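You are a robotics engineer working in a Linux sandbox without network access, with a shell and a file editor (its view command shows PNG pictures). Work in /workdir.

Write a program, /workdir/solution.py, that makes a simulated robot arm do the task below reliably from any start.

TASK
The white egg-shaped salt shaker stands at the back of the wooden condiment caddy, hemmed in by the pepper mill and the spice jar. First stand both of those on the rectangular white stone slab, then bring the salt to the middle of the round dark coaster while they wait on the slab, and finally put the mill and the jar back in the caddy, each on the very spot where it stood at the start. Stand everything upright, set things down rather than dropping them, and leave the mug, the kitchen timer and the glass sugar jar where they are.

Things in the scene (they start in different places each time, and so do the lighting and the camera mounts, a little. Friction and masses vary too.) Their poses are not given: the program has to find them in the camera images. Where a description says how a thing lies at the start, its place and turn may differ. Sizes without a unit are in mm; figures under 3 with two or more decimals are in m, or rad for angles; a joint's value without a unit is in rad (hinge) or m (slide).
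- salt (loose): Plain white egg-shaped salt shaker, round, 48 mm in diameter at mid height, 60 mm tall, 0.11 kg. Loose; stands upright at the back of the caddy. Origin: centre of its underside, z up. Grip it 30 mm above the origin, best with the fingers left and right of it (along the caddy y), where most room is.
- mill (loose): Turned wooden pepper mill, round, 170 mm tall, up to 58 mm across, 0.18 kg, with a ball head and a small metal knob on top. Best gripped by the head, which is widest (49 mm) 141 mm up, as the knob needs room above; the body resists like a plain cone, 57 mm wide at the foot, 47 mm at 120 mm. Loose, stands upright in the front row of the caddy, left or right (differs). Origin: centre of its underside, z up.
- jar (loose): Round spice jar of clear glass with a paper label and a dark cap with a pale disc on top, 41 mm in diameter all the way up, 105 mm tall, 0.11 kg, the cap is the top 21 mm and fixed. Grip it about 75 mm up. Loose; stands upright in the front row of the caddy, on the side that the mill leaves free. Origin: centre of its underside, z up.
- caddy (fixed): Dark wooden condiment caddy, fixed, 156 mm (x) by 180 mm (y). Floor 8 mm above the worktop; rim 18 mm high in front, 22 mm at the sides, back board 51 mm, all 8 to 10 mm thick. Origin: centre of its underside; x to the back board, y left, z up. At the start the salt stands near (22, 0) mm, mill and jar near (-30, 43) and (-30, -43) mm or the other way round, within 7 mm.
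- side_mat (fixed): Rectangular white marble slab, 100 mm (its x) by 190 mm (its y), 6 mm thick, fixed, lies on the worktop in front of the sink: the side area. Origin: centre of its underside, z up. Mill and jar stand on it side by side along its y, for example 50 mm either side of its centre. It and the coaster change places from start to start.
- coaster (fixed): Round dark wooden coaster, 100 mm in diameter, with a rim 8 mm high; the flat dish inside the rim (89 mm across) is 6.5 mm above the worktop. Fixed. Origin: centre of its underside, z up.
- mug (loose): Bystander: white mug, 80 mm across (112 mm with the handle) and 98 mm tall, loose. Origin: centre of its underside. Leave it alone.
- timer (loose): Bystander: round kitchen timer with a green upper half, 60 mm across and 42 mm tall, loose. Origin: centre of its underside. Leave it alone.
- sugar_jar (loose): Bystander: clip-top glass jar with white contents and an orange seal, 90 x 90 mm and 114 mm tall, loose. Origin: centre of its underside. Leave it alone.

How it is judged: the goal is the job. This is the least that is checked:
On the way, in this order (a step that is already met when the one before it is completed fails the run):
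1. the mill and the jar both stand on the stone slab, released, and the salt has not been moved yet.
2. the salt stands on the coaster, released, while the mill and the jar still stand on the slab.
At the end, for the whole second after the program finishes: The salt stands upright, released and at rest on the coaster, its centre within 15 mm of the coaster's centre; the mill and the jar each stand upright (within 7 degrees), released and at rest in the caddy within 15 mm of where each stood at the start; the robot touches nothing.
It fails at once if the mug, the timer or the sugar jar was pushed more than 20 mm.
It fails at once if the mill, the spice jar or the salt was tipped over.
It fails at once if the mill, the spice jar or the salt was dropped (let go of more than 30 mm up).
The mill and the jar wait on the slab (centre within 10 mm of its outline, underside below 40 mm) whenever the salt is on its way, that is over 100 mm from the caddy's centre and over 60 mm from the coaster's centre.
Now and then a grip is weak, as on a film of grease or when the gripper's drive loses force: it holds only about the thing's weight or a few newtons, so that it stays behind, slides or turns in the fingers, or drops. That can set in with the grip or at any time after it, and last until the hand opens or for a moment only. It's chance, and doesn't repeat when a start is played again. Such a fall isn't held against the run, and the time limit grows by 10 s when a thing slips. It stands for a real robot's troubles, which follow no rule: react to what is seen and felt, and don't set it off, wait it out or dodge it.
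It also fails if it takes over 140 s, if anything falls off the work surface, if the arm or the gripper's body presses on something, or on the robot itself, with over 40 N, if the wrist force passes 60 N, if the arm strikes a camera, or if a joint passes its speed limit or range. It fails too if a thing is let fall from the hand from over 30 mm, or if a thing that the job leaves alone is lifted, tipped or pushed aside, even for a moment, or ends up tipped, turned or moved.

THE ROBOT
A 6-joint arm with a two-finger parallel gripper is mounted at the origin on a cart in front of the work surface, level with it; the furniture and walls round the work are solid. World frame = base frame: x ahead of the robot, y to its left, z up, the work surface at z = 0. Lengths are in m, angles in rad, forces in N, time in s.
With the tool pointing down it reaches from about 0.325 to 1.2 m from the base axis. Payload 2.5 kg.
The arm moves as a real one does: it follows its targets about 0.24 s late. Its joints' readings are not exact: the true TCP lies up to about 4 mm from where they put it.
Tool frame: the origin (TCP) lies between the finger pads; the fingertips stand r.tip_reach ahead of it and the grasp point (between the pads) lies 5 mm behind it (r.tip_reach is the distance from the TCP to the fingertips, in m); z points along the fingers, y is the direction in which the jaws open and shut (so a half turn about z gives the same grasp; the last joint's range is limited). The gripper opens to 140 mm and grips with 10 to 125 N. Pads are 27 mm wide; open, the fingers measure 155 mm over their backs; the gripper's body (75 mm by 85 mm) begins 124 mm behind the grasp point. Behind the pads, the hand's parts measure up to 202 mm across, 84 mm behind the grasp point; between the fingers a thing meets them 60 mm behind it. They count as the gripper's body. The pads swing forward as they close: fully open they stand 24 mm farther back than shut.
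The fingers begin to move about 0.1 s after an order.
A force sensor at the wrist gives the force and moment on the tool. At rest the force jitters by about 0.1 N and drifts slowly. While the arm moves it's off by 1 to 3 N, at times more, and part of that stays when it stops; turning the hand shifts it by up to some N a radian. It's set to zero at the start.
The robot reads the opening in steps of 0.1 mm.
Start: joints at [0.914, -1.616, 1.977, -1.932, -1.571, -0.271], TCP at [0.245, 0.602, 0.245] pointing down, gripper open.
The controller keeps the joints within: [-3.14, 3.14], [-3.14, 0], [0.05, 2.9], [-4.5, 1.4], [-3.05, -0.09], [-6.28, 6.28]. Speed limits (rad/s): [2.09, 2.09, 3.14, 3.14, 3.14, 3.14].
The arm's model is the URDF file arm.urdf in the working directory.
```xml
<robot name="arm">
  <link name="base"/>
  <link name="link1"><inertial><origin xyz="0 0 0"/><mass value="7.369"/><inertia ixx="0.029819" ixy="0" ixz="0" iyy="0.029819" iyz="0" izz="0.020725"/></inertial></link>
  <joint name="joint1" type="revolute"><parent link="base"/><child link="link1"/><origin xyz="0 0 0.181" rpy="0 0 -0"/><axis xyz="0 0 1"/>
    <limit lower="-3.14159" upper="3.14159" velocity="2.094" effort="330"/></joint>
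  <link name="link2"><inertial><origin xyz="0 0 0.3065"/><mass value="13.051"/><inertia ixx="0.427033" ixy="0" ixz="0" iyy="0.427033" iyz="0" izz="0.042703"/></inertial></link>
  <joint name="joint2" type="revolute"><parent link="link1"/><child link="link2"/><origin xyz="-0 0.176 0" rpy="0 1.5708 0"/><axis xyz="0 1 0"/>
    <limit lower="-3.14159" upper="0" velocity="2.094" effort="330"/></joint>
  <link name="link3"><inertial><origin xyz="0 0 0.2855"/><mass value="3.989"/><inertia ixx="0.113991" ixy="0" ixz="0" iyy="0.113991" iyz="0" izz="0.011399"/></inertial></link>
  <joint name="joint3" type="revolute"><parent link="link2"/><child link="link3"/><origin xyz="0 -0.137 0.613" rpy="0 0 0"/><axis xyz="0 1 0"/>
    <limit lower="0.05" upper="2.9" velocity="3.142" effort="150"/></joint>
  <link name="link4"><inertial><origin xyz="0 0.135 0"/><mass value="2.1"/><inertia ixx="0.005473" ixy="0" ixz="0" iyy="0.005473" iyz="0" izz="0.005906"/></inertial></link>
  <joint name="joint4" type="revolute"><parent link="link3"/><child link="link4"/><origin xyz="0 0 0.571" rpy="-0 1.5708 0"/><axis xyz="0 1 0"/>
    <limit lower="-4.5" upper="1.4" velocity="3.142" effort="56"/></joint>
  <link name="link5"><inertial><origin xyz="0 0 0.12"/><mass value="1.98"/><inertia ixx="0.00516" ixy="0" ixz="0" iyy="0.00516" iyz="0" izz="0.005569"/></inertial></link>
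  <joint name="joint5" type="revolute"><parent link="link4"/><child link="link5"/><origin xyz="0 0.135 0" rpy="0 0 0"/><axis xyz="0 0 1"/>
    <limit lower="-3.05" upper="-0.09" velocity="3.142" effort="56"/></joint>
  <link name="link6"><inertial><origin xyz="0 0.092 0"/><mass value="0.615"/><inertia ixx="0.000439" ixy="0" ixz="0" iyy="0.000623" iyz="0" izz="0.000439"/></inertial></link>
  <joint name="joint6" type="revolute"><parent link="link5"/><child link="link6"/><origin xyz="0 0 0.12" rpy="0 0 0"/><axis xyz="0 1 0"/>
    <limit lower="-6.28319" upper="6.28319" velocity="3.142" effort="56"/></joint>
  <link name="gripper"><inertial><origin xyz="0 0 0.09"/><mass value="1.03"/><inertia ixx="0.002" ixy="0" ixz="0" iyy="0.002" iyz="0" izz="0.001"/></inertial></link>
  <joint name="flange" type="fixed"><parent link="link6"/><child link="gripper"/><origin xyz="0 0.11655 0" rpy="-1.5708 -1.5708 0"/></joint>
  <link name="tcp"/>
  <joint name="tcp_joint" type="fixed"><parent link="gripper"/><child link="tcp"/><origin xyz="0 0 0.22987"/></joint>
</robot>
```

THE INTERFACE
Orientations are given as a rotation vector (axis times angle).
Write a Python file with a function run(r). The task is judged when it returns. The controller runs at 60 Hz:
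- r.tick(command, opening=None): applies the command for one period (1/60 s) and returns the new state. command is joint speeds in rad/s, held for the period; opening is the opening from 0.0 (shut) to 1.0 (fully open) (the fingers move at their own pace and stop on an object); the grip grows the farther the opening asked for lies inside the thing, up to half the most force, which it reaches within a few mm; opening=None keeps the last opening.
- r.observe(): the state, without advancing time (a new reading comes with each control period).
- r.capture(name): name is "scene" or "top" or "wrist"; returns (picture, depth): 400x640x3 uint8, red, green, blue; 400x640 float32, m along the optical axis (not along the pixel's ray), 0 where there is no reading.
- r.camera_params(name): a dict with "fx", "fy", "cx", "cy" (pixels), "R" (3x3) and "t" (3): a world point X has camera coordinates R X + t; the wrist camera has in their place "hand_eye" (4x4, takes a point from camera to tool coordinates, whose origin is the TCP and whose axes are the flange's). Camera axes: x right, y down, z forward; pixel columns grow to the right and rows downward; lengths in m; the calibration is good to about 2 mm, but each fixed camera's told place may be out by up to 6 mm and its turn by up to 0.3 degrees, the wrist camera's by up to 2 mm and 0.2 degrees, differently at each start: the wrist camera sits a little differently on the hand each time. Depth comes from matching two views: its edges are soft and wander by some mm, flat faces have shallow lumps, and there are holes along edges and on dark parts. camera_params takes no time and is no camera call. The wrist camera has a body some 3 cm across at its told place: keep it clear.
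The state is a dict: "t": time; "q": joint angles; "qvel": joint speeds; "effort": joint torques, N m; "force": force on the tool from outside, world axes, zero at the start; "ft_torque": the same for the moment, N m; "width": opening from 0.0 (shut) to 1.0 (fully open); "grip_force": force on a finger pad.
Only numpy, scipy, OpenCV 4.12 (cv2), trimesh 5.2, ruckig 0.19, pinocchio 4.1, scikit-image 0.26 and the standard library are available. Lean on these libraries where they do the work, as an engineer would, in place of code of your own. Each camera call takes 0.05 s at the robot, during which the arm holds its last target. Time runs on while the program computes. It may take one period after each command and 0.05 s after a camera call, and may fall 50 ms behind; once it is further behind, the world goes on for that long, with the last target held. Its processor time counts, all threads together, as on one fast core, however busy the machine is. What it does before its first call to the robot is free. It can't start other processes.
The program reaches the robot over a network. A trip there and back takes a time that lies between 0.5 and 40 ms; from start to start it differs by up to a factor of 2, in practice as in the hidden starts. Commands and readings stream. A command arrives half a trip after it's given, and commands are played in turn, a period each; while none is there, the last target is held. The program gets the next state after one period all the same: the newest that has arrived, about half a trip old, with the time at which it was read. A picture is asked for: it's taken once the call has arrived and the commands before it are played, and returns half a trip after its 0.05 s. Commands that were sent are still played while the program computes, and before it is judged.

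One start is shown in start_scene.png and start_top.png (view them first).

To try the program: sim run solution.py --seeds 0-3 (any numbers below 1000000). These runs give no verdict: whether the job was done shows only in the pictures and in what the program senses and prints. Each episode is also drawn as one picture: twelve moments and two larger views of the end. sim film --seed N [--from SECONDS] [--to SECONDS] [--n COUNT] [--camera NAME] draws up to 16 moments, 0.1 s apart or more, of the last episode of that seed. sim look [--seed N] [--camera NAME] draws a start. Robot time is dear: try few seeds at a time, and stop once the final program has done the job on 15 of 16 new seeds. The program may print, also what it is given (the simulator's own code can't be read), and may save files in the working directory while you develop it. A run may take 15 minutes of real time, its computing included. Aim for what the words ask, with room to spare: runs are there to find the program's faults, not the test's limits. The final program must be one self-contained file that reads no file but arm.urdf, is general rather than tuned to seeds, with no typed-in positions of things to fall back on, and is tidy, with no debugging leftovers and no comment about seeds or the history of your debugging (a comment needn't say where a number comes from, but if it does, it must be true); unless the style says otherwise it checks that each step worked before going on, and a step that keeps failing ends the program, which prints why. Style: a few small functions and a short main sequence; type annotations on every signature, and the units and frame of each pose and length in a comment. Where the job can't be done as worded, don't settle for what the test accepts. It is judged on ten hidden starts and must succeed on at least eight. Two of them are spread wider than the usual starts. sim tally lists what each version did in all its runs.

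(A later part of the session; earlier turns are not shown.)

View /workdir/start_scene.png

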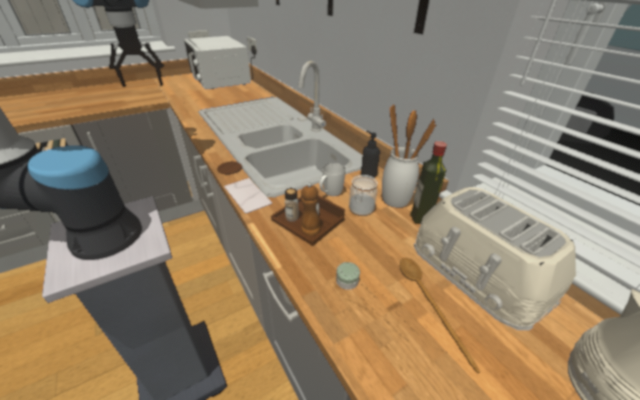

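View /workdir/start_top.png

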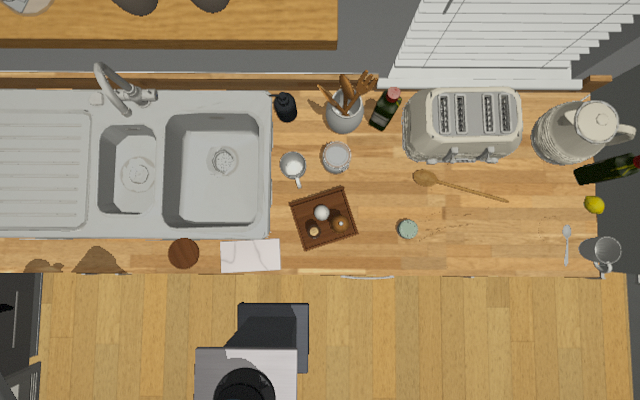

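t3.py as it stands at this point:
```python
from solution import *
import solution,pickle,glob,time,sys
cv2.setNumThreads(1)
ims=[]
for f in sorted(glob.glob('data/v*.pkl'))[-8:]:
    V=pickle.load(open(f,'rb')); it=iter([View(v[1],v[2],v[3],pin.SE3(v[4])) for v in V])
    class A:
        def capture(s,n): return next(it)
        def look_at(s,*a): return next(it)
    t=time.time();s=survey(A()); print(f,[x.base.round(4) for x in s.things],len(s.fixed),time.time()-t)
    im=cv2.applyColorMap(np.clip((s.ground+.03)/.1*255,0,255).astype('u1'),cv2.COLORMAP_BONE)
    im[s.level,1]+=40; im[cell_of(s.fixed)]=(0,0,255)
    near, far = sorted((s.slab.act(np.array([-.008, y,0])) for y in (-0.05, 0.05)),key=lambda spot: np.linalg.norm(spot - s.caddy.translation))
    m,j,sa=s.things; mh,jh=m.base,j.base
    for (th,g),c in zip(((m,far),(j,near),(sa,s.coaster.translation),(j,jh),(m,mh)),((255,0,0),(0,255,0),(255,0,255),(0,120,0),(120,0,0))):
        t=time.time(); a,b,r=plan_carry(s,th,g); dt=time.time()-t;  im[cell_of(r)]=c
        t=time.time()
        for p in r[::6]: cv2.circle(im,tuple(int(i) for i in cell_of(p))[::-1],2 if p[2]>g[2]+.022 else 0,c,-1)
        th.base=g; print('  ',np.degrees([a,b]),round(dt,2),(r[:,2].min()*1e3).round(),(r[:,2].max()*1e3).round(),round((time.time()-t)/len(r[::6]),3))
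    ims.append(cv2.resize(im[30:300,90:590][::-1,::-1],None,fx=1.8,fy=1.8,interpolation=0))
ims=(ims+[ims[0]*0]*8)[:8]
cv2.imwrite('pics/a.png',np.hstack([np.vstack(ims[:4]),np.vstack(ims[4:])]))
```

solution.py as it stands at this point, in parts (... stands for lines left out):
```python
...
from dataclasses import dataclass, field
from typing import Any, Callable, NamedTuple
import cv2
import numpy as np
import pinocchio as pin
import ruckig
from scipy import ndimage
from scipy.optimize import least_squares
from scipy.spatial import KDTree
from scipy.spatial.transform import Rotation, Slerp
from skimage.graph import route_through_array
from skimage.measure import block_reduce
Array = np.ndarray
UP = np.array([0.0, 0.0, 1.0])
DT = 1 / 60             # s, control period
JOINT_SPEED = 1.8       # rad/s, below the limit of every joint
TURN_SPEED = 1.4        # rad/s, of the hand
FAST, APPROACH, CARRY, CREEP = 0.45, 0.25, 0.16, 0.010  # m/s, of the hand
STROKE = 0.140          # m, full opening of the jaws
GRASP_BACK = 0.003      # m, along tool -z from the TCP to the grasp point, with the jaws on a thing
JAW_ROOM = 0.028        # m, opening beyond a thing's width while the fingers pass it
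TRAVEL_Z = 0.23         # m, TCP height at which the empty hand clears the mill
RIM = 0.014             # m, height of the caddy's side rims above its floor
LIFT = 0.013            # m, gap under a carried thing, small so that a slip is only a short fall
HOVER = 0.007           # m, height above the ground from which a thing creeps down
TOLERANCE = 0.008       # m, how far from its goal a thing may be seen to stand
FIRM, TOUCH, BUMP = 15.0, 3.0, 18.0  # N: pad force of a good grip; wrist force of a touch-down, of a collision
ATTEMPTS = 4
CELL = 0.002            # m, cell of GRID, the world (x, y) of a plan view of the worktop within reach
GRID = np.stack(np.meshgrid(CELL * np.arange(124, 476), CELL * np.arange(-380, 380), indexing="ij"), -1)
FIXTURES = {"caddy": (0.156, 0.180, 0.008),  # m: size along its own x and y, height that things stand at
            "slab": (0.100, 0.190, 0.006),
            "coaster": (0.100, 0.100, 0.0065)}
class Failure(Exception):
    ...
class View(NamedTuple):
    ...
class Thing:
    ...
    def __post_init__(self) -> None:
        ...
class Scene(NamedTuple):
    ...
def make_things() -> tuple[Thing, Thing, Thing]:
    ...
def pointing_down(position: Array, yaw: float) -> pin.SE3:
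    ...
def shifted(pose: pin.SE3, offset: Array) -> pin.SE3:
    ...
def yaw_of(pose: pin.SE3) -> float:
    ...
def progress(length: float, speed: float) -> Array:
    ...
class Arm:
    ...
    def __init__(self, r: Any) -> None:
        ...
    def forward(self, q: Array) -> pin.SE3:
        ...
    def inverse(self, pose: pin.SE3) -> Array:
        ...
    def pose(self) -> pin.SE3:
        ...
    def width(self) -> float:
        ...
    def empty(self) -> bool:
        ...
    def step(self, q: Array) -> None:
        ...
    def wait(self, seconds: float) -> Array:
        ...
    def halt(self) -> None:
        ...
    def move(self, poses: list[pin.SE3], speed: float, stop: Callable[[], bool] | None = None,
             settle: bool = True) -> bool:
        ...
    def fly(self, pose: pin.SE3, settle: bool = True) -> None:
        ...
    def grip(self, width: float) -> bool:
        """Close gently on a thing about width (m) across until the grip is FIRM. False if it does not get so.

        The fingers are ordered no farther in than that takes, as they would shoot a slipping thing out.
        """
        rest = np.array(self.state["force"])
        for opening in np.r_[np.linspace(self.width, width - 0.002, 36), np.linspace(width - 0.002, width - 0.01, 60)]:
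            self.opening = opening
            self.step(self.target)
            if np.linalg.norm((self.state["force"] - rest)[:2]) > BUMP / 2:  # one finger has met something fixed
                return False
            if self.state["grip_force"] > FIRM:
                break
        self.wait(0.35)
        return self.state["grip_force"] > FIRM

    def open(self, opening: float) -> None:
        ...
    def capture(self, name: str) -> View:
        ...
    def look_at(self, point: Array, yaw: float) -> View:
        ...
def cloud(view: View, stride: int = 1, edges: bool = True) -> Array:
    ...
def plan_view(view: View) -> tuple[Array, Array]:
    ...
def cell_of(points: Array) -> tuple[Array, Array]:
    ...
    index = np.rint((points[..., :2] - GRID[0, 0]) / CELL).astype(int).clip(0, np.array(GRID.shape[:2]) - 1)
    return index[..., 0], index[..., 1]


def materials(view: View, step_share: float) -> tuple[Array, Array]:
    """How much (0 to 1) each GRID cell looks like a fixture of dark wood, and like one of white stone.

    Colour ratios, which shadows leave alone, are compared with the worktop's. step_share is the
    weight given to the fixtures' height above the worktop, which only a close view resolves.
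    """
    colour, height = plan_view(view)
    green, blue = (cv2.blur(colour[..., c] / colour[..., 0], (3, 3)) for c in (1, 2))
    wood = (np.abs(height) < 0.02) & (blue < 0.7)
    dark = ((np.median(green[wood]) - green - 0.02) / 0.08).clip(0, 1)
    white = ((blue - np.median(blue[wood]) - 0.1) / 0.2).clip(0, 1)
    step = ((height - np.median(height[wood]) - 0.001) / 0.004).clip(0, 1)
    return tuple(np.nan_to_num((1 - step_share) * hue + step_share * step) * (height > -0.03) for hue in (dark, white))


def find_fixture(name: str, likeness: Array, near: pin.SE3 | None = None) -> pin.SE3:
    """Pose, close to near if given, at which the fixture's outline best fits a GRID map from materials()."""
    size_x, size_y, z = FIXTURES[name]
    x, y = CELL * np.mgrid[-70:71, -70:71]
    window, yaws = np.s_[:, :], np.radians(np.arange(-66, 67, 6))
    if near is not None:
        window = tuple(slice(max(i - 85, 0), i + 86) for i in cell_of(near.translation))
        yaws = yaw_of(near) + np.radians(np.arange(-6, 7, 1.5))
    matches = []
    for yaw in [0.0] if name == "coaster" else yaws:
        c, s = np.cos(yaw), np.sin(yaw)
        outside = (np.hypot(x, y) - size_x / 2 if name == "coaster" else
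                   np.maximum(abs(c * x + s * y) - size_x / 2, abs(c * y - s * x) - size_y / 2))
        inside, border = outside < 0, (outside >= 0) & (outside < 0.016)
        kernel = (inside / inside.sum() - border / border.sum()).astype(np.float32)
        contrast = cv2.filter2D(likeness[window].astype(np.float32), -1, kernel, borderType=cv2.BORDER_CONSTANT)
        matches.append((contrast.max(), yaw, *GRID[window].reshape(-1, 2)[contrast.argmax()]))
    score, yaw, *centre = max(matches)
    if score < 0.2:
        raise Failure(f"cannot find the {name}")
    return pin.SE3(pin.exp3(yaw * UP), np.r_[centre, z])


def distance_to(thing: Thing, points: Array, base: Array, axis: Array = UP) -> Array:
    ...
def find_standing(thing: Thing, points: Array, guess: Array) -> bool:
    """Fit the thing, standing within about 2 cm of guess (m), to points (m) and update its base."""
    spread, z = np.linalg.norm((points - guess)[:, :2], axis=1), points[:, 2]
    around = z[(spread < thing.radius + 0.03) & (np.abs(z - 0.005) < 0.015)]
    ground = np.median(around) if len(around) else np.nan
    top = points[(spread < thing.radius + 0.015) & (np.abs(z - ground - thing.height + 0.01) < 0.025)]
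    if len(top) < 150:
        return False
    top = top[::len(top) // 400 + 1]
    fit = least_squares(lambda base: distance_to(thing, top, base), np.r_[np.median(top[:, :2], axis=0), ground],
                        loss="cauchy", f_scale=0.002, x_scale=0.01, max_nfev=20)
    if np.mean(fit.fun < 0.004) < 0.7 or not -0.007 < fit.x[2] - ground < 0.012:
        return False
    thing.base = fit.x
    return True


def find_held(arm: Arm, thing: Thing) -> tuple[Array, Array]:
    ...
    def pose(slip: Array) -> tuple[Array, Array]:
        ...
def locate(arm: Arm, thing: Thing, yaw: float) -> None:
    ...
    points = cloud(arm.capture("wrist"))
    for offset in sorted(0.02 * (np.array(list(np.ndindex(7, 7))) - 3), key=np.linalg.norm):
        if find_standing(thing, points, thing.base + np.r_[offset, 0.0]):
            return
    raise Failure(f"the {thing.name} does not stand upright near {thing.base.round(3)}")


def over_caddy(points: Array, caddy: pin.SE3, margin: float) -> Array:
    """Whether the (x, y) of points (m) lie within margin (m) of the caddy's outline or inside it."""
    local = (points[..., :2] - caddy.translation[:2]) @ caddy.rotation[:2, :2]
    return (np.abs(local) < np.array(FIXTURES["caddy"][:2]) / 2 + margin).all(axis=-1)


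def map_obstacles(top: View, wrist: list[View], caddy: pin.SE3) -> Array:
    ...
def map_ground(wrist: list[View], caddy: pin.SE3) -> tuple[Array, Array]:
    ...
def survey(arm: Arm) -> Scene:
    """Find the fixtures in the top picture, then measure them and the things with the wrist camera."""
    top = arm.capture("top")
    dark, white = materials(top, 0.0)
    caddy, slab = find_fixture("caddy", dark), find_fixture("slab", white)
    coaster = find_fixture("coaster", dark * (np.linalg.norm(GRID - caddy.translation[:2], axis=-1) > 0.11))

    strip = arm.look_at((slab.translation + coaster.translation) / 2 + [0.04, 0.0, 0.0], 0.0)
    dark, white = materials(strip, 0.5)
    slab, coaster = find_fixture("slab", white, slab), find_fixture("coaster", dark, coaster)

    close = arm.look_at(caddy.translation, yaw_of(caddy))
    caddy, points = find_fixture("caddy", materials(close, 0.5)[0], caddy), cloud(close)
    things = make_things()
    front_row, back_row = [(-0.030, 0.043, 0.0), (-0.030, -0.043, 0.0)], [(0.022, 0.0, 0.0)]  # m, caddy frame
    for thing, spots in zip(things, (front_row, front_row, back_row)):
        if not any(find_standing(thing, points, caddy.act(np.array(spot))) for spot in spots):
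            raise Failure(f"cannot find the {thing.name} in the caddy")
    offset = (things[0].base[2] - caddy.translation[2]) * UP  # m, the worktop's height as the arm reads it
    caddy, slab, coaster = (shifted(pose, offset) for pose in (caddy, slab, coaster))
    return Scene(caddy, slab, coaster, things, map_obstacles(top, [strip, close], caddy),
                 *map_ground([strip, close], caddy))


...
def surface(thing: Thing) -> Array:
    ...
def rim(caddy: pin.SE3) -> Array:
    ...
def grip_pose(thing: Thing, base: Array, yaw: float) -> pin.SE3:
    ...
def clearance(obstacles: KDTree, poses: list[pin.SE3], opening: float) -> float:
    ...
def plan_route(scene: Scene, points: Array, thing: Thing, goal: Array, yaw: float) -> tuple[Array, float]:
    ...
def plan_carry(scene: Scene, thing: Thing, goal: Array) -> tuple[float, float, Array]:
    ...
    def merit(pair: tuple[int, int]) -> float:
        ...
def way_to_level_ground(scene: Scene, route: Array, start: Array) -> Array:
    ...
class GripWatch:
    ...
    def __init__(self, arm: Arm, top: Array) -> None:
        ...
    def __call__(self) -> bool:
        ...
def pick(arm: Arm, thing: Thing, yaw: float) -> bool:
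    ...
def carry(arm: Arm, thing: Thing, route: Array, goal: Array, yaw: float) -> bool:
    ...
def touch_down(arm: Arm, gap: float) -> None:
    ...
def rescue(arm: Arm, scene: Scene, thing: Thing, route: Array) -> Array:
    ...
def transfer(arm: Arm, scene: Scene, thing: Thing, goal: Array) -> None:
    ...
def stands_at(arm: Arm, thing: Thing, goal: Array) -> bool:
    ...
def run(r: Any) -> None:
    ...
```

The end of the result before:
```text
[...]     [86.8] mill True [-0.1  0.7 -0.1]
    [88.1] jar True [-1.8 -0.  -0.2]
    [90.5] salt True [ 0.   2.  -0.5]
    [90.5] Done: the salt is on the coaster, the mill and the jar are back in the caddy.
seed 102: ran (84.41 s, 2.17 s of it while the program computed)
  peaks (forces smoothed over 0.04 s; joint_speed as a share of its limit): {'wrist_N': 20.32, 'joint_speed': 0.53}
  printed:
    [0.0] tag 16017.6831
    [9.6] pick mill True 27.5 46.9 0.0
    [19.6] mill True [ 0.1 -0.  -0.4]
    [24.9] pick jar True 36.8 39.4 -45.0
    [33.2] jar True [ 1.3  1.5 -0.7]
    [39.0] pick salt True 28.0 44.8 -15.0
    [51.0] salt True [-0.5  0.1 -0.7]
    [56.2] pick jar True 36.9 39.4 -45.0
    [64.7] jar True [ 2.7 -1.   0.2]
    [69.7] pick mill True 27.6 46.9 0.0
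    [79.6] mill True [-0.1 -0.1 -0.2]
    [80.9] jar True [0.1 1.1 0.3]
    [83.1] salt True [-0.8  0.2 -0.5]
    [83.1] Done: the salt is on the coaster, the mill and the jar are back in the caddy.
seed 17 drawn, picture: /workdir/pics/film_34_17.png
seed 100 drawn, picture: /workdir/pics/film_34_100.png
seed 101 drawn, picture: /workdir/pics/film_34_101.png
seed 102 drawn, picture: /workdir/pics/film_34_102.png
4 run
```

```bash
cd /workdir; python - <<'E'
s=open('solution.py').read()
a=s.index('        rest = np.array(self.state["force"])\n        for opening'); b=s.index('    def open(')
s=s[:a]+'''        rest, firm_for = np.array(self.state["force"]), 0.0
        for _ in range(round(2.5 / DT)):
            firm_for = firm_for + DT if self.state["grip_force"] > FIRM else 0.0
            if firm_for > 0.35:
                return True
            if not firm_for:
                speed = 0.05 if self.opening > width - 0.0015 else 0.008  # m/s
                self.opening = max(self.opening - speed * DT, width - 0.01)
            self.step(self.target)
            if np.linalg.norm((self.state["force"] - rest)[:2]) > BUMP / 2:  # one finger has met something fixed
                break
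        return False

'''+s[b:]
open('solution.py','w').write(s)
E
cat > t4.py <<'E'
import solution,pickle,glob,numpy as np,pinocchio as pin
src=open('solution.py').read().replace("    if score < 0.2:","    LOG.append((name,score,yaw,max([m[0] for m in matches if abs(m[1]-yaw)>.8],default=0),centre))\n    if score < 0.2:")
src=src.replace("    if np.mean(fit.fun < 0.004) < 0.7","    LOG.append((thing.name,np.mean(fit.fun<.004),(fit.x[2]-ground)*1e3,len(top),0))\n    if np.mean(fit.fun < 0.004) < 0.7")
import sys,types; M=types.ModuleType('M'); sys.modules['M']=M; M.LOG=[]; exec(src,M.__dict__)
for f in sorted(glob.glob('data/v*.pkl')):
    V=pickle.load(open(f,'rb')); it=iter([M.View(v[1],v[2],v[3],pin.SE3(v[4])) for v in V]); M.LOG.clear()
    class A:
        def capture(s,n): return next(it)
        def look_at(s,*a): return next(it)
    M.survey(A()); L=M.LOG
    print(' '.join(f"{n[:3]} {s:.2f}/{o:.2f}" for n,s,y,o,c in L[:3]),'|',' '.join(f"{s:.2f}" for n,s,y,o,c in L[3:6]),f"yaw {L[0][2]:.2f} {L[5][2]:.2f}",'|',' '.join(f"{n} {s:.2f} {y:.1f}" for n,s,y,o,c in L[6:]), 'shift',np.round([1e3*np.linalg.norm(np.subtract(L[a][4],L[b][4])) for a,b in ((0,5),(1,3),(2,4))]))
E
python t4.py
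```

```text
cad 0.52/0.45 sla 0.70/0.47 coa 0.82/0.00 | 0.73 0.84 0.52 yaw -0.52 -0.58 | mill 1.00 -0.8 jar 1.00 -0.4 salt 1.00 -1.7 shift [12.  6.  3.]
cad 0.62/0.50 sla 0.71/0.48 coa 0.90/0.00 | 0.75 0.88 0.50 yaw 0.21 0.29 | mill 1.00 -0.1 jar 1.00 -0.1 salt 1.00 -1.1 shift [13. 10.  8.]
cad 0.54/0.47 sla 0.72/0.47 coa 0.92/0.00 | 0.73 0.86 0.50 yaw -0.21 -0.24 | mill 1.00 -0.1 jar 1.00 -0.4 salt 1.00 -1.1 shift [2. 6. 8.]
cad 0.61/0.46 sla 0.59/0.47 coa 0.92/0.00 | 0.63 0.88 0.48 yaw 0.42 0.39 | mill 1.00 -0.8 jar 1.00 -0.4 salt 1.00 -1.0 shift [7. 6. 4.]
cad 0.62/0.39 sla 0.73/0.46 coa 0.91/0.00 | 0.74 0.88 0.50 yaw 0.10 0.05 | mill 1.00 -0.6 jar 0.83 18.5 jar 1.00 -0.2 salt 1.00 -1.3 shift [2. 4. 6.]
cad 0.37/0.36 sla 0.60/0.42 coa 0.86/0.00 | 0.65 0.88 0.49 yaw 0.10 0.10 | mill 1.00 0.0 jar 1.00 -0.2 salt 1.00 -1.1 shift [14.  4.  4.]
cad 0.56/0.38 sla 0.63/0.49 coa 0.95/0.00 | 0.64 0.85 0.46 yaw 0.10 0.10 | mill 1.00 -0.8 jar 0.87 20.9 jar 0.99 -0.2 salt 1.00 -1.3 shift [6. 8. 6.]
cad 0.62/0.42 sla 0.68/0.45 coa 0.93/0.00 | 0.69 0.86 0.48 yaw -0.21 -0.18 | mill 1.00 -0.8 jar 0.90 29.4 jar 1.00 -0.6 salt 1.00 -1.5 shift [7. 3. 6.]
cad 0.50/0.38 sla 0.65/0.42 coa 0.94/0.00 | 0.68 0.85 0.50 yaw 0.00 0.03 | mill 1.00 0.1 jar 1.00 0.1 salt 1.00 -0.8 shift [12.  7.  9.]
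cad 0.68/0.40 sla 0.69/0.44 coa 0.92/0.00 | 0.71 0.84 0.49 yaw -0.10 -0.08 | mill 1.00 -0.0 jar 1.00 -0.0 salt 1.00 -1.2 shift [8. 0. 2.]
cad 0.65/0.47 sla 0.70/0.45 coa 0.78/0.00 | 0.73 0.86 0.51 yaw -0.21 -0.18 | mill 1.00 0.2 jar 1.00 0.0 salt 1.00 -0.8 shift [8. 4. 3.]
cad 0.60/0.39 sla 0.60/0.43 coa 0.94/0.00 | 0.63 0.57 0.36 yaw -0.10 -0.10 | mill 1.00 -0.3 jar 0.99 -0.5 salt 0.98 -0.9 shift [4. 4. 6.]
cad 0.57/0.38 sla 0.63/0.43 coa 0.91/0.00 | 0.66 0.87 0.47 yaw -0.10 -0.05 | mill 1.00 -0.3 jar 1.00 -0.1 salt 1.00 -1.4 shift [14.  6.  8.]
cad 0.49/0.39 sla 0.60/0.46 coa 0.93/0.00 | 0.64 0.87 0.49 yaw -0.10 -0.03 | mill 1.00 -0.0 jar 1.00 -0.3 salt 1.00 -1.1 shift [11.  3.  3.]
cad 0.60/0.51 sla 0.76/0.47 coa 0.91/0.00 | 0.77 0.84 0.48 yaw -0.42 -0.45 | mill 1.00 -0.1 jar 1.00 -0.0 salt 0.99 -1.2 shift [11.  7.  8.]
cad 0.60/0.51 sla 0.76/0.47 coa 0.91/0.00 | 0.77 0.84 0.48 yaw -0.42 -0.45 | mill 1.00 -0.1 jar 1.00 -0.0 salt 0.99 -1.2 shift [11.  7.  8.]
cad 0.49/0.39 sla 0.60/0.46 coa 0.93/0.00 | 0.63 0.86 0.48 yaw -0.10 -0.03 | mill 1.00 0.0 jar 1.00 -0.1 salt 1.00 -1.1 shift [11.  2.  3.]
cad 0.57/0.38 sla 0.63/0.43 coa 0.91/0.00 | 0.66 0.87 0.48 yaw -0.10 -0.05 | mill 1.00 -0.3 jar 0.99 -0.0 salt 1.00 -1.3 shift [14.  6.  8.]
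cad 0.58/0.41 sla 0.61/0.45 coa 0.94/0.00 | 0.63 0.86 0.48 yaw -0.10 -0.05 | mill 1.00 0.1 jar 1.00 0.3 salt 1.00 -0.9 shift [8. 4. 4.]
cad 0.57/0.38 sla 0.63/0.43 coa 0.91/0.00 | 0.66 0.87 0.47 yaw -0.10 -0.05 | mill 1.00 -0.2 jar 1.00 -0.1 salt 0.97 -1.1 shift [16.  6.  8.]
cad 0.53/0.50 sla 0.61/0.42 coa 0.85/0.00 | 0.62 0.80 0.48 yaw -0.52 -0.55 | mill 1.00 -0.3 jar 1.00 -0.3 salt 1.00 -1.3 shift [16. 14. 12.]
cad 0.59/0.38 sla 0.70/0.48 coa 0.88/0.00 | 0.74 0.86 0.52 yaw -0.21 -0.24 | mill 1.00 0.5 jar 1.00 -0.0 salt 1.00 -1.0 shift [2. 3. 6.]
cad 0.60/0.48 sla 0.72/0.46 coa 0.92/0.00 | 0.74 0.88 0.48 yaw -0.21 -0.21 | mill 1.00 0.5 jar 1.00 0.3 salt 1.00 -1.0 shift [7. 4. 7.]
```

```bash
cd /workdir; cat > t5.py <<'E'
from solution import *
import pickle,glob
F=sorted(glob.glob('data/v*.pkl')); rows=[]
for i in (5,20,0,13):
    v=pickle.load(open(F[i],'rb'))[0]; v=View(v[1],v[2],v[3],pin.SE3(v[4])); c,h=plan_view(v); d,w=materials(v,0)
    rows.append(np.hstack([np.nan_to_num(c-1).astype('u1')[::-1,::-1,::-1],(np.dstack([w,w*.5+d*.5,d])*255).astype('u1')[::-1,::-1]]))
cv2.imwrite('pics/a.png',np.vstack(rows))
E
python t5.py
```

View /workdir/pics/a.png

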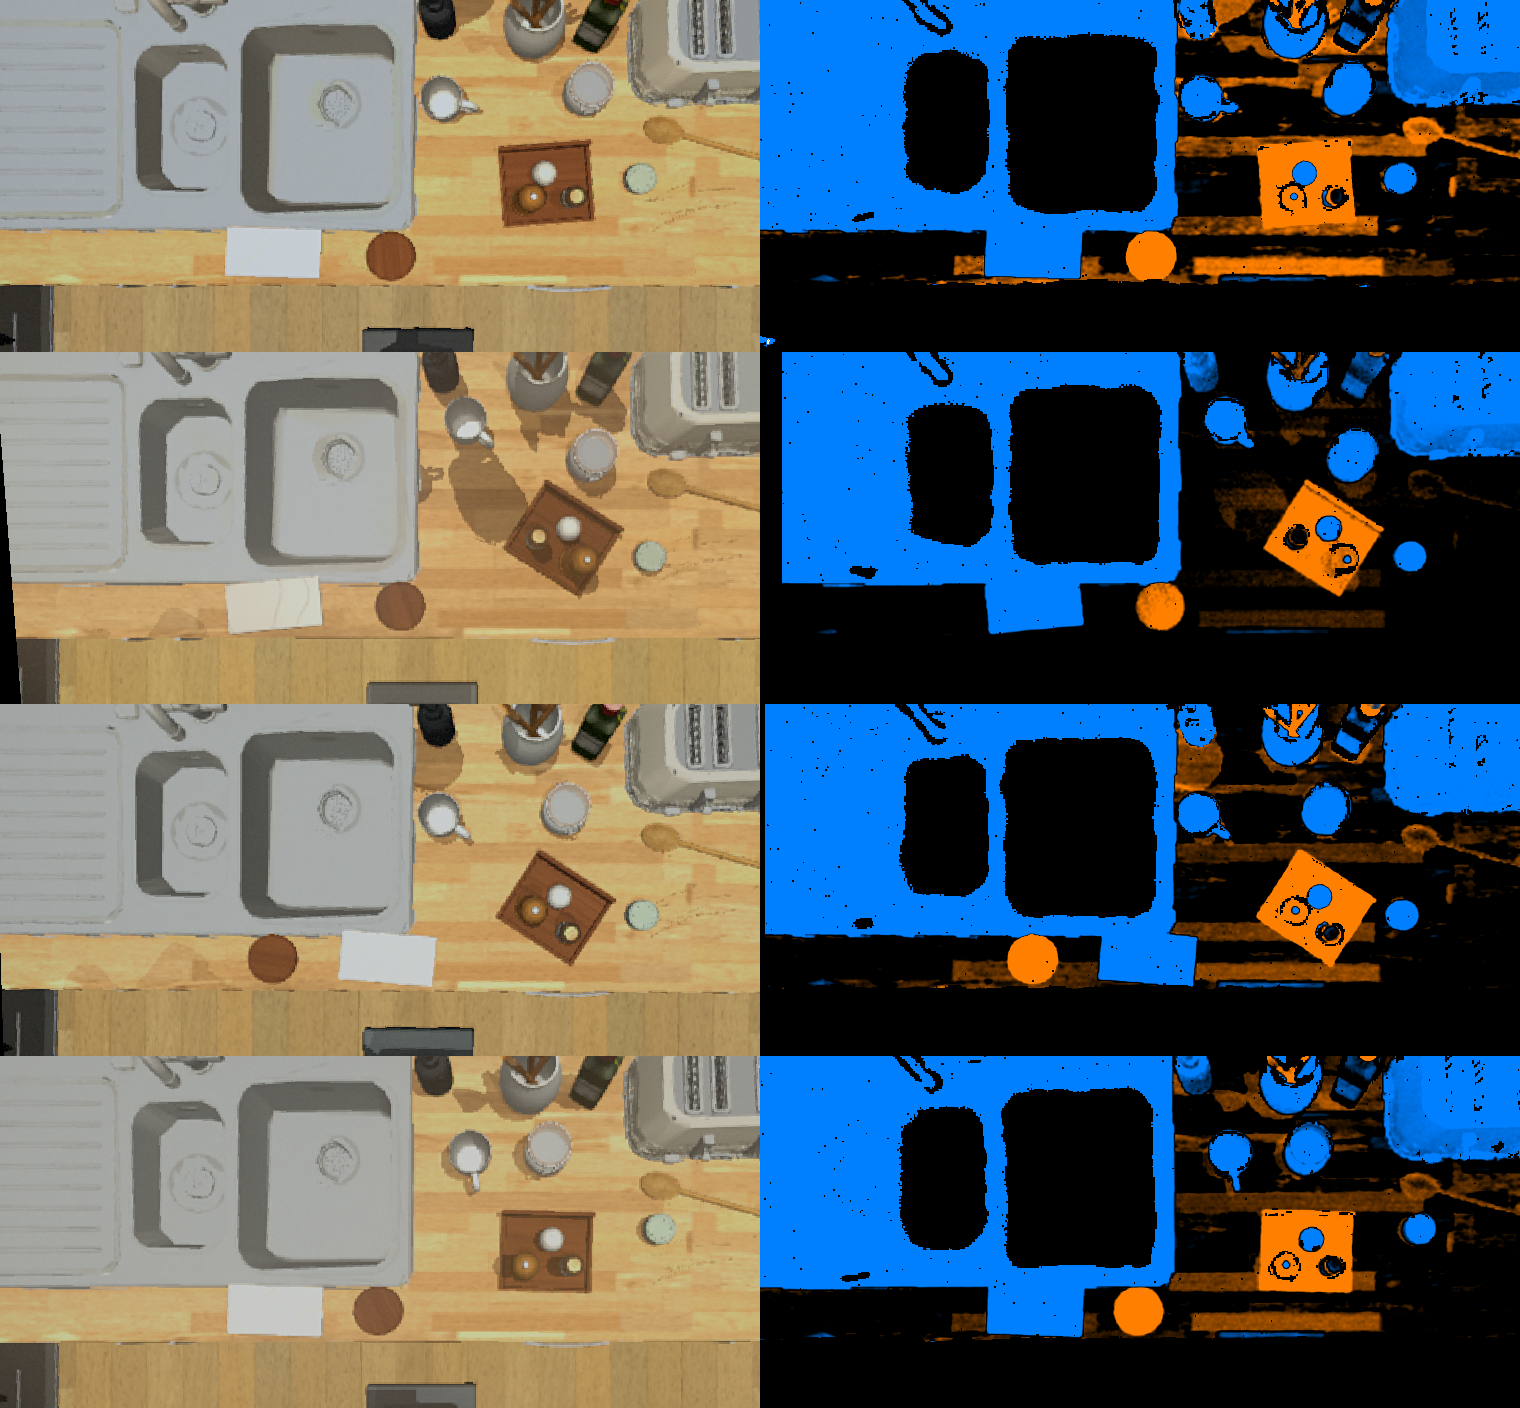

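```bash
cd /workdir; python - <<'E'
s=open('solution.py').read()
def rep(a,b):
    global s
    assert a in s,a
    s=s.replace(a,b)
rep('''    white = ((blue''','''    dark *= ((0.85 - colour[..., 1] / np.percentile(colour[wood, 1], 75)) / 0.2).clip(0, 1)
    white = ((blue''')
rep('''    Colour ratios, which shadows leave alone, are compared with the worktop's. step_share is the
    weight given to the fixtures' height above the worktop, which only a close view resolves.''','''    Brightness and colour ratios, which shadows leave alone, are compared with the worktop's. step_share
    is the weight given to the fixtures' height above the worktop, which only a close view resolves.''')
a=s.index('    caddy, points = find_fixture("caddy", materials(close'); b=s.index('    offset = (things[0]')
s=s[:a]+'''    caddy, things = find_contents(close, caddy)
'''+s[b:]
rep('def over_caddy(','''def find_contents(view: View, rough: pin.SE3) -> tuple[pin.SE3, tuple[Thing, Thing, Thing]]:
    """The caddy's pose and the things in it, from a close view and a rough pose of the caddy."""
    things, points, dark = make_things(), cloud(view), materials(view, 0.5)[0]
    front_row, back_row = [(-0.030, 0.043, 0.0), (-0.030, -0.043, 0.0)], [(0.022, 0.0, 0.0)]  # m, caddy frame
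    for turn in (0.0, np.pi / 2, -np.pi / 2):  # rad; being nearly square, it may have been matched sideways
        caddy = find_fixture("caddy", dark, rough * pin.SE3(pin.exp3(turn * UP), np.zeros(3)))
        if all(any(find_standing(thing, points, caddy.act(np.array(spot))) for spot in spots)
               for thing, spots in zip(things, (front_row, front_row, back_row))):
            return caddy, things
    raise Failure("cannot find the mill, the jar and the salt in the caddy")


def over_caddy(''')
open('solution.py','w').write(s)
E
cat >> t4.py <<'E'
    c=M.survey.__globals__; 
    v=M.View(*V[2][1:4],pin.SE3(V[2][4])); r=pin.SE3(pin.exp3(M.UP*L[0][2]),np.r_[L[0][4],.008])
    print('      turned:',[round(M.yaw_of(M.find_contents(v,r*pin.SE3(pin.exp3(M.UP*t),np.zeros(3)))[0]),2) for t in (1.57,-1.57)])
E
python t4.py | paste - - | cut -c1-100,125-
```

```text
cad 0.65/0.53 sla 0.70/0.47 coa 0.94/0.00 | 0.73 0.86 0.53 yaw -0.52 -0.58 | mill 1.00 -0.8 jar 1.00ft [14.  6.  3.]	      turned: [-0.58, -0.55]
cad 0.67/0.52 sla 0.71/0.48 coa 0.95/0.00 | 0.75 0.88 0.50 yaw 0.21 0.29 | mill 1.00 -0.1 jar 1.00 - [13. 10.  8.]	      turned: [0.29, 0.29]
cad 0.59/0.48 sla 0.72/0.47 coa 0.94/0.00 | 0.73 0.87 0.50 yaw -0.21 -0.24 | mill 1.00 -0.1 jar 1.00ft [2. 6. 8.]	      turned: [-0.24, -0.23]
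cad 0.66/0.49 sla 0.59/0.47 coa 0.95/0.00 | 0.63 0.88 0.49 yaw 0.42 0.39 | mill 1.00 -0.8 jar 1.00 - [7. 6. 4.]	      turned: [0.39, 0.39]
cad 0.65/0.41 sla 0.73/0.46 coa 0.94/0.00 | 0.74 0.89 0.51 yaw 0.00 0.05 | mill 1.00 -0.6 jar 0.83 1.00 -1.3 shift [4. 4. 4.]	      turned: [0.05, 0.05]
cad 0.66/0.43 sla 0.60/0.42 coa 0.95/0.00 | 0.65 0.88 0.50 yaw 0.10 0.05 | mill 1.00 0.0 jar 0.99 -0[9. 4. 4.]	      turned: [0.1, 0.11]
cad 0.64/0.41 sla 0.63/0.49 coa 0.96/0.00 | 0.64 0.86 0.46 yaw 0.10 0.10 | mill 1.00 -0.8 jar 0.87 2.00 -1.3 shift [6. 8. 6.]	      turned: [0.1, 0.11]
cad 0.65/0.44 sla 0.68/0.45 coa 0.94/0.00 | 0.69 0.87 0.49 yaw -0.21 -0.18 | mill 1.00 -0.8 jar 0.90 1.00 -1.5 shift [7. 3. 6.]	      turned: [-0.18, -0.18]
cad 0.52/0.40 sla 0.65/0.42 coa 0.95/0.00 | 0.68 0.85 0.50 yaw 0.10 0.03 | mill 1.00 0.1 jar 1.00 0.14.  7.  9.]	      turned: [0.03, 0.0]
cad 0.72/0.42 sla 0.69/0.44 coa 0.95/0.00 | 0.71 0.84 0.49 yaw -0.10 -0.08 | mill 1.00 -0.0 jar 1.00ft [8. 0. 2.]	      turned: [-0.08, -0.08]
cad 0.68/0.48 sla 0.70/0.45 coa 0.78/0.00 | 0.73 0.86 0.51 yaw -0.21 -0.18 | mill 1.00 0.2 jar 1.00  [6. 4. 3.]	      turned: [-0.18, -0.18]
cad 0.64/0.41 sla 0.60/0.43 coa 0.95/0.00 | 0.63 0.57 0.36 yaw -0.10 -0.10 | mill 1.00 -0.3 jar 0.99ft [4. 4. 6.]	      turned: [-0.11, -0.1]
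cad 0.60/0.39 sla 0.63/0.43 coa 0.92/0.00 | 0.66 0.87 0.47 yaw 0.00 0.05 | mill 1.00 -0.2 jar 1.00 - [6. 6. 8.]	      turned: [0.03, 0.0]
cad 0.62/0.44 sla 0.60/0.46 coa 0.96/0.00 | 0.64 0.88 0.49 yaw -0.10 -0.03 | mill 1.00 -0.0 jar 1.00ft [7. 3. 3.]	      turned: [-0.0, -0.03]
cad 0.66/0.53 sla 0.76/0.47 coa 0.95/0.00 | 0.77 0.84 0.49 yaw -0.42 -0.45 | mill 1.00 -0.1 jar 1.00ft [11.  7.  8.]	      turned: [-0.45, -0.44]
cad 0.66/0.53 sla 0.76/0.47 coa 0.95/0.00 | 0.77 0.84 0.49 yaw -0.42 -0.45 | mill 1.00 -0.1 jar 1.00ft [11.  7.  8.]	      turned: [-0.45, -0.44]
cad 0.62/0.44 sla 0.60/0.46 coa 0.96/0.00 | 0.63 0.87 0.49 yaw -0.10 -0.03 | mill 1.00 0.0 jar 1.00 t [7. 2. 3.]	      turned: [-0.0, -0.03]
cad 0.60/0.39 sla 0.63/0.43 coa 0.92/0.00 | 0.66 0.88 0.49 yaw 0.00 -0.05 | mill 1.00 -0.3 jar 0.99 t [14.  6.  8.]	      turned: [-0.05, -0.05]
cad 0.67/0.43 sla 0.61/0.45 coa 0.95/0.00 | 0.63 0.86 0.49 yaw -0.10 -0.05 | mill 1.00 0.1 jar 1.00  [8. 4. 6.]	      turned: [-0.05, -0.05]
cad 0.60/0.39 sla 0.63/0.43 coa 0.92/0.00 | 0.66 0.88 0.48 yaw 0.00 0.03 | mill 1.00 -0.1 jar 1.00 - [8. 6. 8.]	      turned: [0.03, 0.0]
cad 0.56/0.51 sla 0.61/0.42 coa 0.85/0.00 | 0.62 0.80 0.48 yaw -0.52 -0.55 | mill 1.00 -0.3 jar 1.00ft [16. 14. 12.]	      turned: [-0.55, -0.55]
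cad 0.60/0.39 sla 0.70/0.48 coa 0.88/0.00 | 0.74 0.87 0.52 yaw -0.21 -0.24 | mill 1.00 0.5 jar 1.00 t [2. 3. 4.]	      turned: [-0.24, -0.23]
cad 0.67/0.50 sla 0.72/0.46 coa 0.95/0.00 | 0.74 0.88 0.48 yaw -0.21 -0.21 | mill 1.00 0.5 jar 1.00  [6. 4. 7.]	      turned: [-0.21, -0.21]
```

```bash
cd /workdir; sed -n '1,232p' solution.py; tail -22 solution.py; awk 'length>120' solution.py; sim run solution.py --seeds 2000-2007
```

```text
"""Park the mill and the jar on the slab, bring the salt to the coaster, put mill and jar back.

Lengths are in m, angles in rad, forces in N and times in s. Points and poses are in the world
(robot base) frame unless a comment names another. A hand pose is the pose of the TCP.
"""
from dataclasses import dataclass, field
from typing import Any, Callable, NamedTuple

import cv2
import numpy as np
import pinocchio as pin
import ruckig
from scipy import ndimage
from scipy.optimize import least_squares
from scipy.spatial import KDTree
from scipy.spatial.transform import Rotation, Slerp
from skimage.graph import route_through_array
from skimage.measure import block_reduce

Array = np.ndarray
UP = np.array([0.0, 0.0, 1.0])

DT = 1 / 60             # s, control period
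JOINT_SPEED = 1.8       # rad/s, below the limit of every joint
TURN_SPEED = 1.4        # rad/s, of the hand
FAST, APPROACH, CARRY, CREEP = 0.45, 0.25, 0.16, 0.010  # m/s, of the hand
STROKE = 0.140          # m, full opening of the jaws
GRASP_BACK = 0.003      # m, along tool -z from the TCP to the grasp point, with the jaws on a thing
JAW_ROOM = 0.028        # m, opening beyond a thing's width while the fingers pass it
TRAVEL_Z = 0.23         # m, TCP height at which the empty hand clears the mill
RIM = 0.014             # m, height of the caddy's side rims above its floor
LIFT = 0.013            # m, gap under a carried thing, small so that a slip is only a short fall
HOVER = 0.007           # m, height above the ground from which a thing creeps down
TOLERANCE = 0.008       # m, how far from its goal a thing may be seen to stand
FIRM, TOUCH, BUMP = 15.0, 3.0, 18.0  # N: pad force of a good grip; wrist force of a touch-down, of a collision
ATTEMPTS = 4

CELL = 0.002            # m, cell of GRID, the world (x, y) of a plan view of the worktop within reach
GRID = np.stack(np.meshgrid(CELL * np.arange(124, 476), CELL * np.arange(-380, 380), indexing="ij"), -1)
FIXTURES = {"caddy": (0.156, 0.180, 0.008),  # m: size along its own x and y, height that things stand at
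            "slab": (0.100, 0.190, 0.006),
            "coaster": (0.100, 0.100, 0.0065)}


class Failure(Exception):
    """The job cannot go on."""


class View(NamedTuple):
    """A camera picture with its calibration."""
    colour: Array
    depth: Array    # m along the optical axis, 0 without a reading
    K: Array        # intrinsic matrix, pixels
    pose: pin.SE3   # of the camera


@dataclass(eq=False)
class Thing:
    """A loose, upright solid of revolution and where it was last seen."""
    name: str
    profile: Array  # m, outline as (radius, height) in its own frame
    grip: float     # m, height of the grip above its underside
    width: float    # m, diameter at the grip
    base: Array = field(default_factory=lambda: np.zeros(3))  # m, centre of its underside

    def __post_init__(self) -> None:
        self.radius, self.height = self.profile.max(axis=0)  # m


class Scene(NamedTuple):
    """What the survey found. A fixture's pose is at the middle of the face that things stand on."""
    caddy: pin.SE3
    slab: pin.SE3
    coaster: pin.SE3
    things: tuple[Thing, Thing, Thing]  # mill, jar, salt
    fixed: Array    # m, points on everything else that is too tall to carry a thing over
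    ground: Array   # m, height in each GRID cell; the caddy and what is unseen count as rim-high
    level: Array    # whether a thing could stand in each GRID cell


def make_things() -> tuple[Thing, Thing, Thing]:
    """The mill, the jar and the salt; the outlines are written in mm."""
    mill = [(0, 0), (28.5, 0), (26.5, 40), (22, 70), (20, 90), (22.5, 118), (24.5, 141), (21, 150),
            (13, 157), (6, 159), (5, 169), (0, 170)]
    jar = [(0, 0), (20.5, 0), (20.5, 105), (0, 105)]
    salt = [(0, 0), (17, 0), (22.5, 14), (24, 28), (22.5, 44), (19, 53), (12, 59), (0, 60)]
    return (Thing("mill", np.array(mill) / 1000, 0.141, 0.049),
            Thing("jar", np.array(jar) / 1000, 0.075, 0.041),
            Thing("salt", np.array(salt) / 1000, 0.030, 0.048))


# ---------------------------------------------------------------- motion

def pointing_down(position: Array, yaw: float) -> pin.SE3:
    """Hand pose at position (m) with the fingers down and tool x at yaw (rad) from world x."""
    return pin.SE3(pin.exp3(yaw * UP) @ np.diag([1.0, -1.0, -1.0]), position)


def shifted(pose: pin.SE3, offset: Array) -> pin.SE3:
    """The pose moved by offset (m, world axes)."""
    return pin.SE3(pose.rotation, pose.translation + offset)


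def yaw_of(pose: pin.SE3) -> float:
    """Heading (rad) of the pose's x axis from world x."""
    return float(np.arctan2(pose.rotation[1, 0], pose.rotation[0, 0]))


def progress(length: float, speed: float) -> Array:
    """Distance covered (m) after each period of a jerk-limited move at up to speed (m/s)."""
    order, trajectory = ruckig.InputParameter(1), ruckig.Trajectory(1)
    order.target_position, order.max_velocity = [length], [speed]
    order.max_acceleration, order.max_jerk = [max(3 * speed, 0.2)], [12.0]
    ruckig.Ruckig(1).calculate(order, trajectory)
    times = np.arange(DT, trajectory.duration + 2 * DT, DT)
    return np.clip([trajectory.at_time(t)[0][0] for t in times], 0.0, length)


class Arm:
    """Cartesian moves, the gripper and the cameras on top of the joint-speed interface."""

    def __init__(self, r: Any) -> None:
        self.model = pin.buildModelFromUrdf("arm.urdf")
        self.data, self.tcp = self.model.createData(), self.model.getFrameId("tcp")
        self.r, self.state = r, r.observe()
        self.hand_eye = pin.SE3(np.array(r.camera_params("wrist")["hand_eye"]))  # wrist camera, tool frame
        self.target = np.array(self.state["q"])  # rad, joint target
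        self.opening = STROKE                    # m, ordered opening

    def forward(self, q: Array) -> pin.SE3:
        """Hand pose at joint angles q (rad)."""
        pin.framesForwardKinematics(self.model, self.data, q)
        return self.data.oMf[self.tcp].copy()

    def inverse(self, pose: pin.SE3) -> Array:
        """Joint angles (rad) for a hand pose close to the present target."""
        q = self.target.copy()
        for _ in range(3):
            error = pin.log6(self.forward(q).actInv(pose)).vector
            q += np.linalg.solve(pin.computeFrameJacobian(self.model, self.data, q, self.tcp), error)
        if np.any(q < self.model.lowerPositionLimit) or np.any(q > self.model.upperPositionLimit):
            raise Failure(f"the hand cannot reach {pose.translation.round(3)}")
        return q

    @property
    def pose(self) -> pin.SE3:
        """Measured hand pose."""
        return self.forward(np.array(self.state["q"]))

    @property
    def width(self) -> float:
        """Measured opening (m)."""
        return self.state["width"] * STROKE

    def empty(self) -> bool:
        """Whether the fingers have reached the ordered opening, with nothing to stop them."""
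        return self.width < self.opening + 0.0003

    def step(self, q: Array) -> None:
        """Drive the joint target towards q (rad) for one period."""
        speed = (q - self.target) / DT
        speed /= max(1.0, np.abs(speed).max() / JOINT_SPEED)
        self.target = self.target + speed * DT
        self.state = self.r.tick(speed, self.opening / STROKE)

    def wait(self, seconds: float) -> Array:
        """Hold still; returns the mean wrist force (N, world axes) meanwhile."""
        forces = []
        for _ in range(round(seconds / DT)):
            self.step(self.target)
            forces.append(self.state["force"])
        return np.mean(forces, axis=0)

    def halt(self) -> None:
        """Stop short by pulling the target back to where the lagging arm is, but never downwards."""
        rise = self.forward(self.target).translation[2] - self.pose.translation[2]
        q = self.inverse(shifted(self.pose, max(rise, 0.0) * UP))
        while np.abs(q - self.target).max() > 1e-6:
            self.step(q)

    def move(self, poses: list[pin.SE3], speed: float, stop: Callable[[], bool] | None = None,
             settle: bool = True) -> bool:
        """Take the hand through poses at speed (m/s). False if stop() or a collision cut the move short."""
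        poses = [self.forward(self.target), *poses]
        points = np.array([p.translation for p in poses])
        turns = Rotation.from_matrix([p.rotation for p in poses])
        steps = np.maximum(np.linalg.norm(np.diff(points, axis=0), axis=1),
                           speed / TURN_SPEED * (turns[:-1].inv() * turns[1:]).magnitude())
        marks = np.r_[0.0, np.cumsum(steps + 1e-6)]
        along = np.r_[progress(marks[-1], speed), np.full(60 if settle else 0, marks[-1])]
        limit = max(BUMP, np.linalg.norm(self.state["force"]) + 5.0)
        for s, rotation in zip(along, Slerp(marks, turns)(along).as_matrix()):
            self.step(self.inverse(pin.SE3(rotation, np.array([np.interp(s, marks, c) for c in points.T]))))
            if np.linalg.norm(self.state["force"]) > limit or (stop and stop()):
                self.halt()
                return False
            if s > marks[-1] - 1e-5 and np.abs(self.target - self.state["q"]).max() < 1e-3:
                break
        return True

    def fly(self, pose: pin.SE3, settle: bool = True) -> None:
        """Take the empty hand straight up to TRAVEL_Z, then across to a pose at that height."""
        start = self.forward(self.target)
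        rise = TRAVEL_Z - start.translation[2]
        if not ((rise < 0.005 or self.move([shifted(start, rise * UP)], FAST, settle=False))
                and self.move([pose], FAST, settle=settle)):
            raise Failure("the empty hand ran into something")

    def grip(self, width: float) -> bool:
        """Close gently on a thing about width (m) across until the grip is FIRM. False if it does not get so.

        The fingers are ordered no farther in than that takes, as they would shoot a slipping thing out.
        """
        rest, firm_for = np.array(self.state["force"]), 0.0
        for _ in range(round(2.5 / DT)):
            firm_for = firm_for + DT if self.state["grip_force"] > FIRM else 0.0
            if firm_for > 0.35:
                return True
            if not firm_for:
                speed = 0.05 if self.opening > width - 0.0015 else 0.008  # m/s
                self.opening = max(self.opening - speed * DT, width - 0.01)
            self.step(self.target)
            if np.linalg.norm((self.state["force"] - rest)[:2]) > BUMP / 2:  # one finger has met something fixed
                break
        return False

    def open(self, opening: float) -> None:
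        """Open the fingers to opening (m)."""
        for value in np.linspace(self.width, opening, 20):
            self.opening = value
            self.step(self.target)
        self.wait(0.2)
    locate(arm, thing, yaw_of(arm.pose))
    return np.linalg.norm((thing.base - goal)[:2]) < TOLERANCE


def run(r: Any) -> None:
    cv2.setNumThreads(1)
    arm = Arm(r)
    try:
        scene = survey(arm)
        mill, jar, salt = scene.things
        near, far = sorted((scene.slab.act(np.array([-0.008, y, 0.0])) for y in (-0.05, 0.05)),  # m, slab frame
                           key=lambda spot: np.linalg.norm(spot - scene.caddy.translation))
        parking = [(mill, far), (jar, near)]
        finish = [(salt, scene.coaster.translation), (jar, jar.base), (mill, mill.base)]
        for thing, goal in parking + finish:
            transfer(arm, scene, thing, goal)
        for thing, goal in reversed(finish[:-1]):
            if not stands_at(arm, thing, goal):
                transfer(arm, scene, thing, goal)
        print("Done: the salt is on the coaster, the mill and the jar are back in the caddy.")
    except Failure as reason:
        print(f"Stopped: {reason}.")
seed 2000: ran (91.45 s, 2.3 s of it while the program computed)
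  peaks (forces smoothed over 0.04 s; joint_speed as a share of its limit): {'wrist_N': 17.93, 'joint_speed': 0.57}
  printed:
    Done: the salt is on the coaster, the mill and the jar are back in the caddy.
seed 2001: ran (87.35 s, 2.22 s of it while the program computed)
  peaks (forces smoothed over 0.04 s; joint_speed as a share of its limit): {'wrist_N': 18.39, 'joint_speed': 0.54}
  printed:
    Done: the salt is on the coaster, the mill and the jar are back in the caddy.
seed 2002: ran (90.88 s, 2.23 s of it while the program computed)
  peaks (forces smoothed over 0.04 s; joint_speed as a share of its limit): {'wrist_N': 18.73, 'joint_speed': 0.56}
  printed:
    Done: the salt is on the coaster, the mill and the jar are back in the caddy.
seed 2003: ran (98.95 s, 2.28 s of it while the program computed)
  peaks (forces smoothed over 0.04 s; joint_speed as a share of its limit): {'wrist_N': 17.16, 'joint_speed': 0.56}
  printed:
    Done: the salt is on the coaster, the mill and the jar are back in the caddy.
seed 2004: ran (83.23 s, 2.08 s of it while the program computed)
  peaks (forces smoothed over 0.04 s; joint_speed as a share of its limit): {'wrist_N': 16.45, 'joint_speed': 0.54}
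  printed:
    Done: the salt is on the coaster, the mill and the jar are back in the caddy.
seed 2005: ran (93.47 s, 2.28 s of it while the program computed)
  peaks (forces smoothed over 0.04 s; joint_speed as a share of its limit): {'wrist_N': 17.8, 'joint_speed': 0.57}
  printed:
    Done: the salt is on the coaster, the mill and the jar are back in the caddy.
seed 2006: ran (98.01 s, 2.27 s of it while the program computed)
  peaks (forces smoothed over 0.04 s; joint_speed as a share of its limit): {'wrist_N': 18.27, 'joint_speed': 0.55}
  printed:
    Done: the salt is on the coaster, the mill and the jar are back in the caddy.
seed 2007: stopped at 3.35 s: the program stopped with an error, or used up its computing time (3.35 s, 0.56 s of it while the program computed)
  peaks (forces smoothed over 0.04 s; joint_speed as a share of its limit): {'wrist_N': 1.8, 'joint_speed': 0.41}
  printed:
    numpy/_core/fromnumeric.py:3860: RuntimeWarning: Mean of empty slice.
      return _methods._mean(a, axis=axis, dtype=dtype,
    numpy/_core/_methods.py:144: RuntimeWarning: invalid value encountered in divide
      ret = ret.dtype.type(ret / rcount)
    Traceback (most recent call last):
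      File "/workdir/solution.py", line 606, in run
        scene = survey(arm)
      File "/workdir/solution.py", line 419, in survey
        dark, white = materials(strip, 0.5)
                      ~~~~~~~~~^^^^^^^^^^^^
      File "/workdir/solution.py", line 288, in materials
        dark *= ((0.85 - colour[..., 1] / np.percentile(colour[wood, 1], 75)) / 0.2).clip(0, 1)
                                          ~~~~~~~~~~~~~^^^^^^^^^^^^^^^^^^^^^
    IndexError: index -1 is out of bounds for axis 0 with size 0
seed 2000 drawn, picture: /workdir/pics/film_42_2000.png
seed 2001 drawn, picture: /workdir/pics/film_42_2001.png
seed 2002 drawn, picture: /workdir/pics/film_42_2002.png
seed 2003 drawn, picture: /workdir/pics/film_42_2003.png
seed 2004 drawn, picture: /workdir/pics/film_42_2004.png
seed 2005 drawn, picture: /workdir/pics/film_42_2005.png
seed 2006 drawn, picture: /workdir/pics/film_42_2006.png
seed 2007 drawn, picture: /workdir/pics/film_42_2007.png
8 run
```

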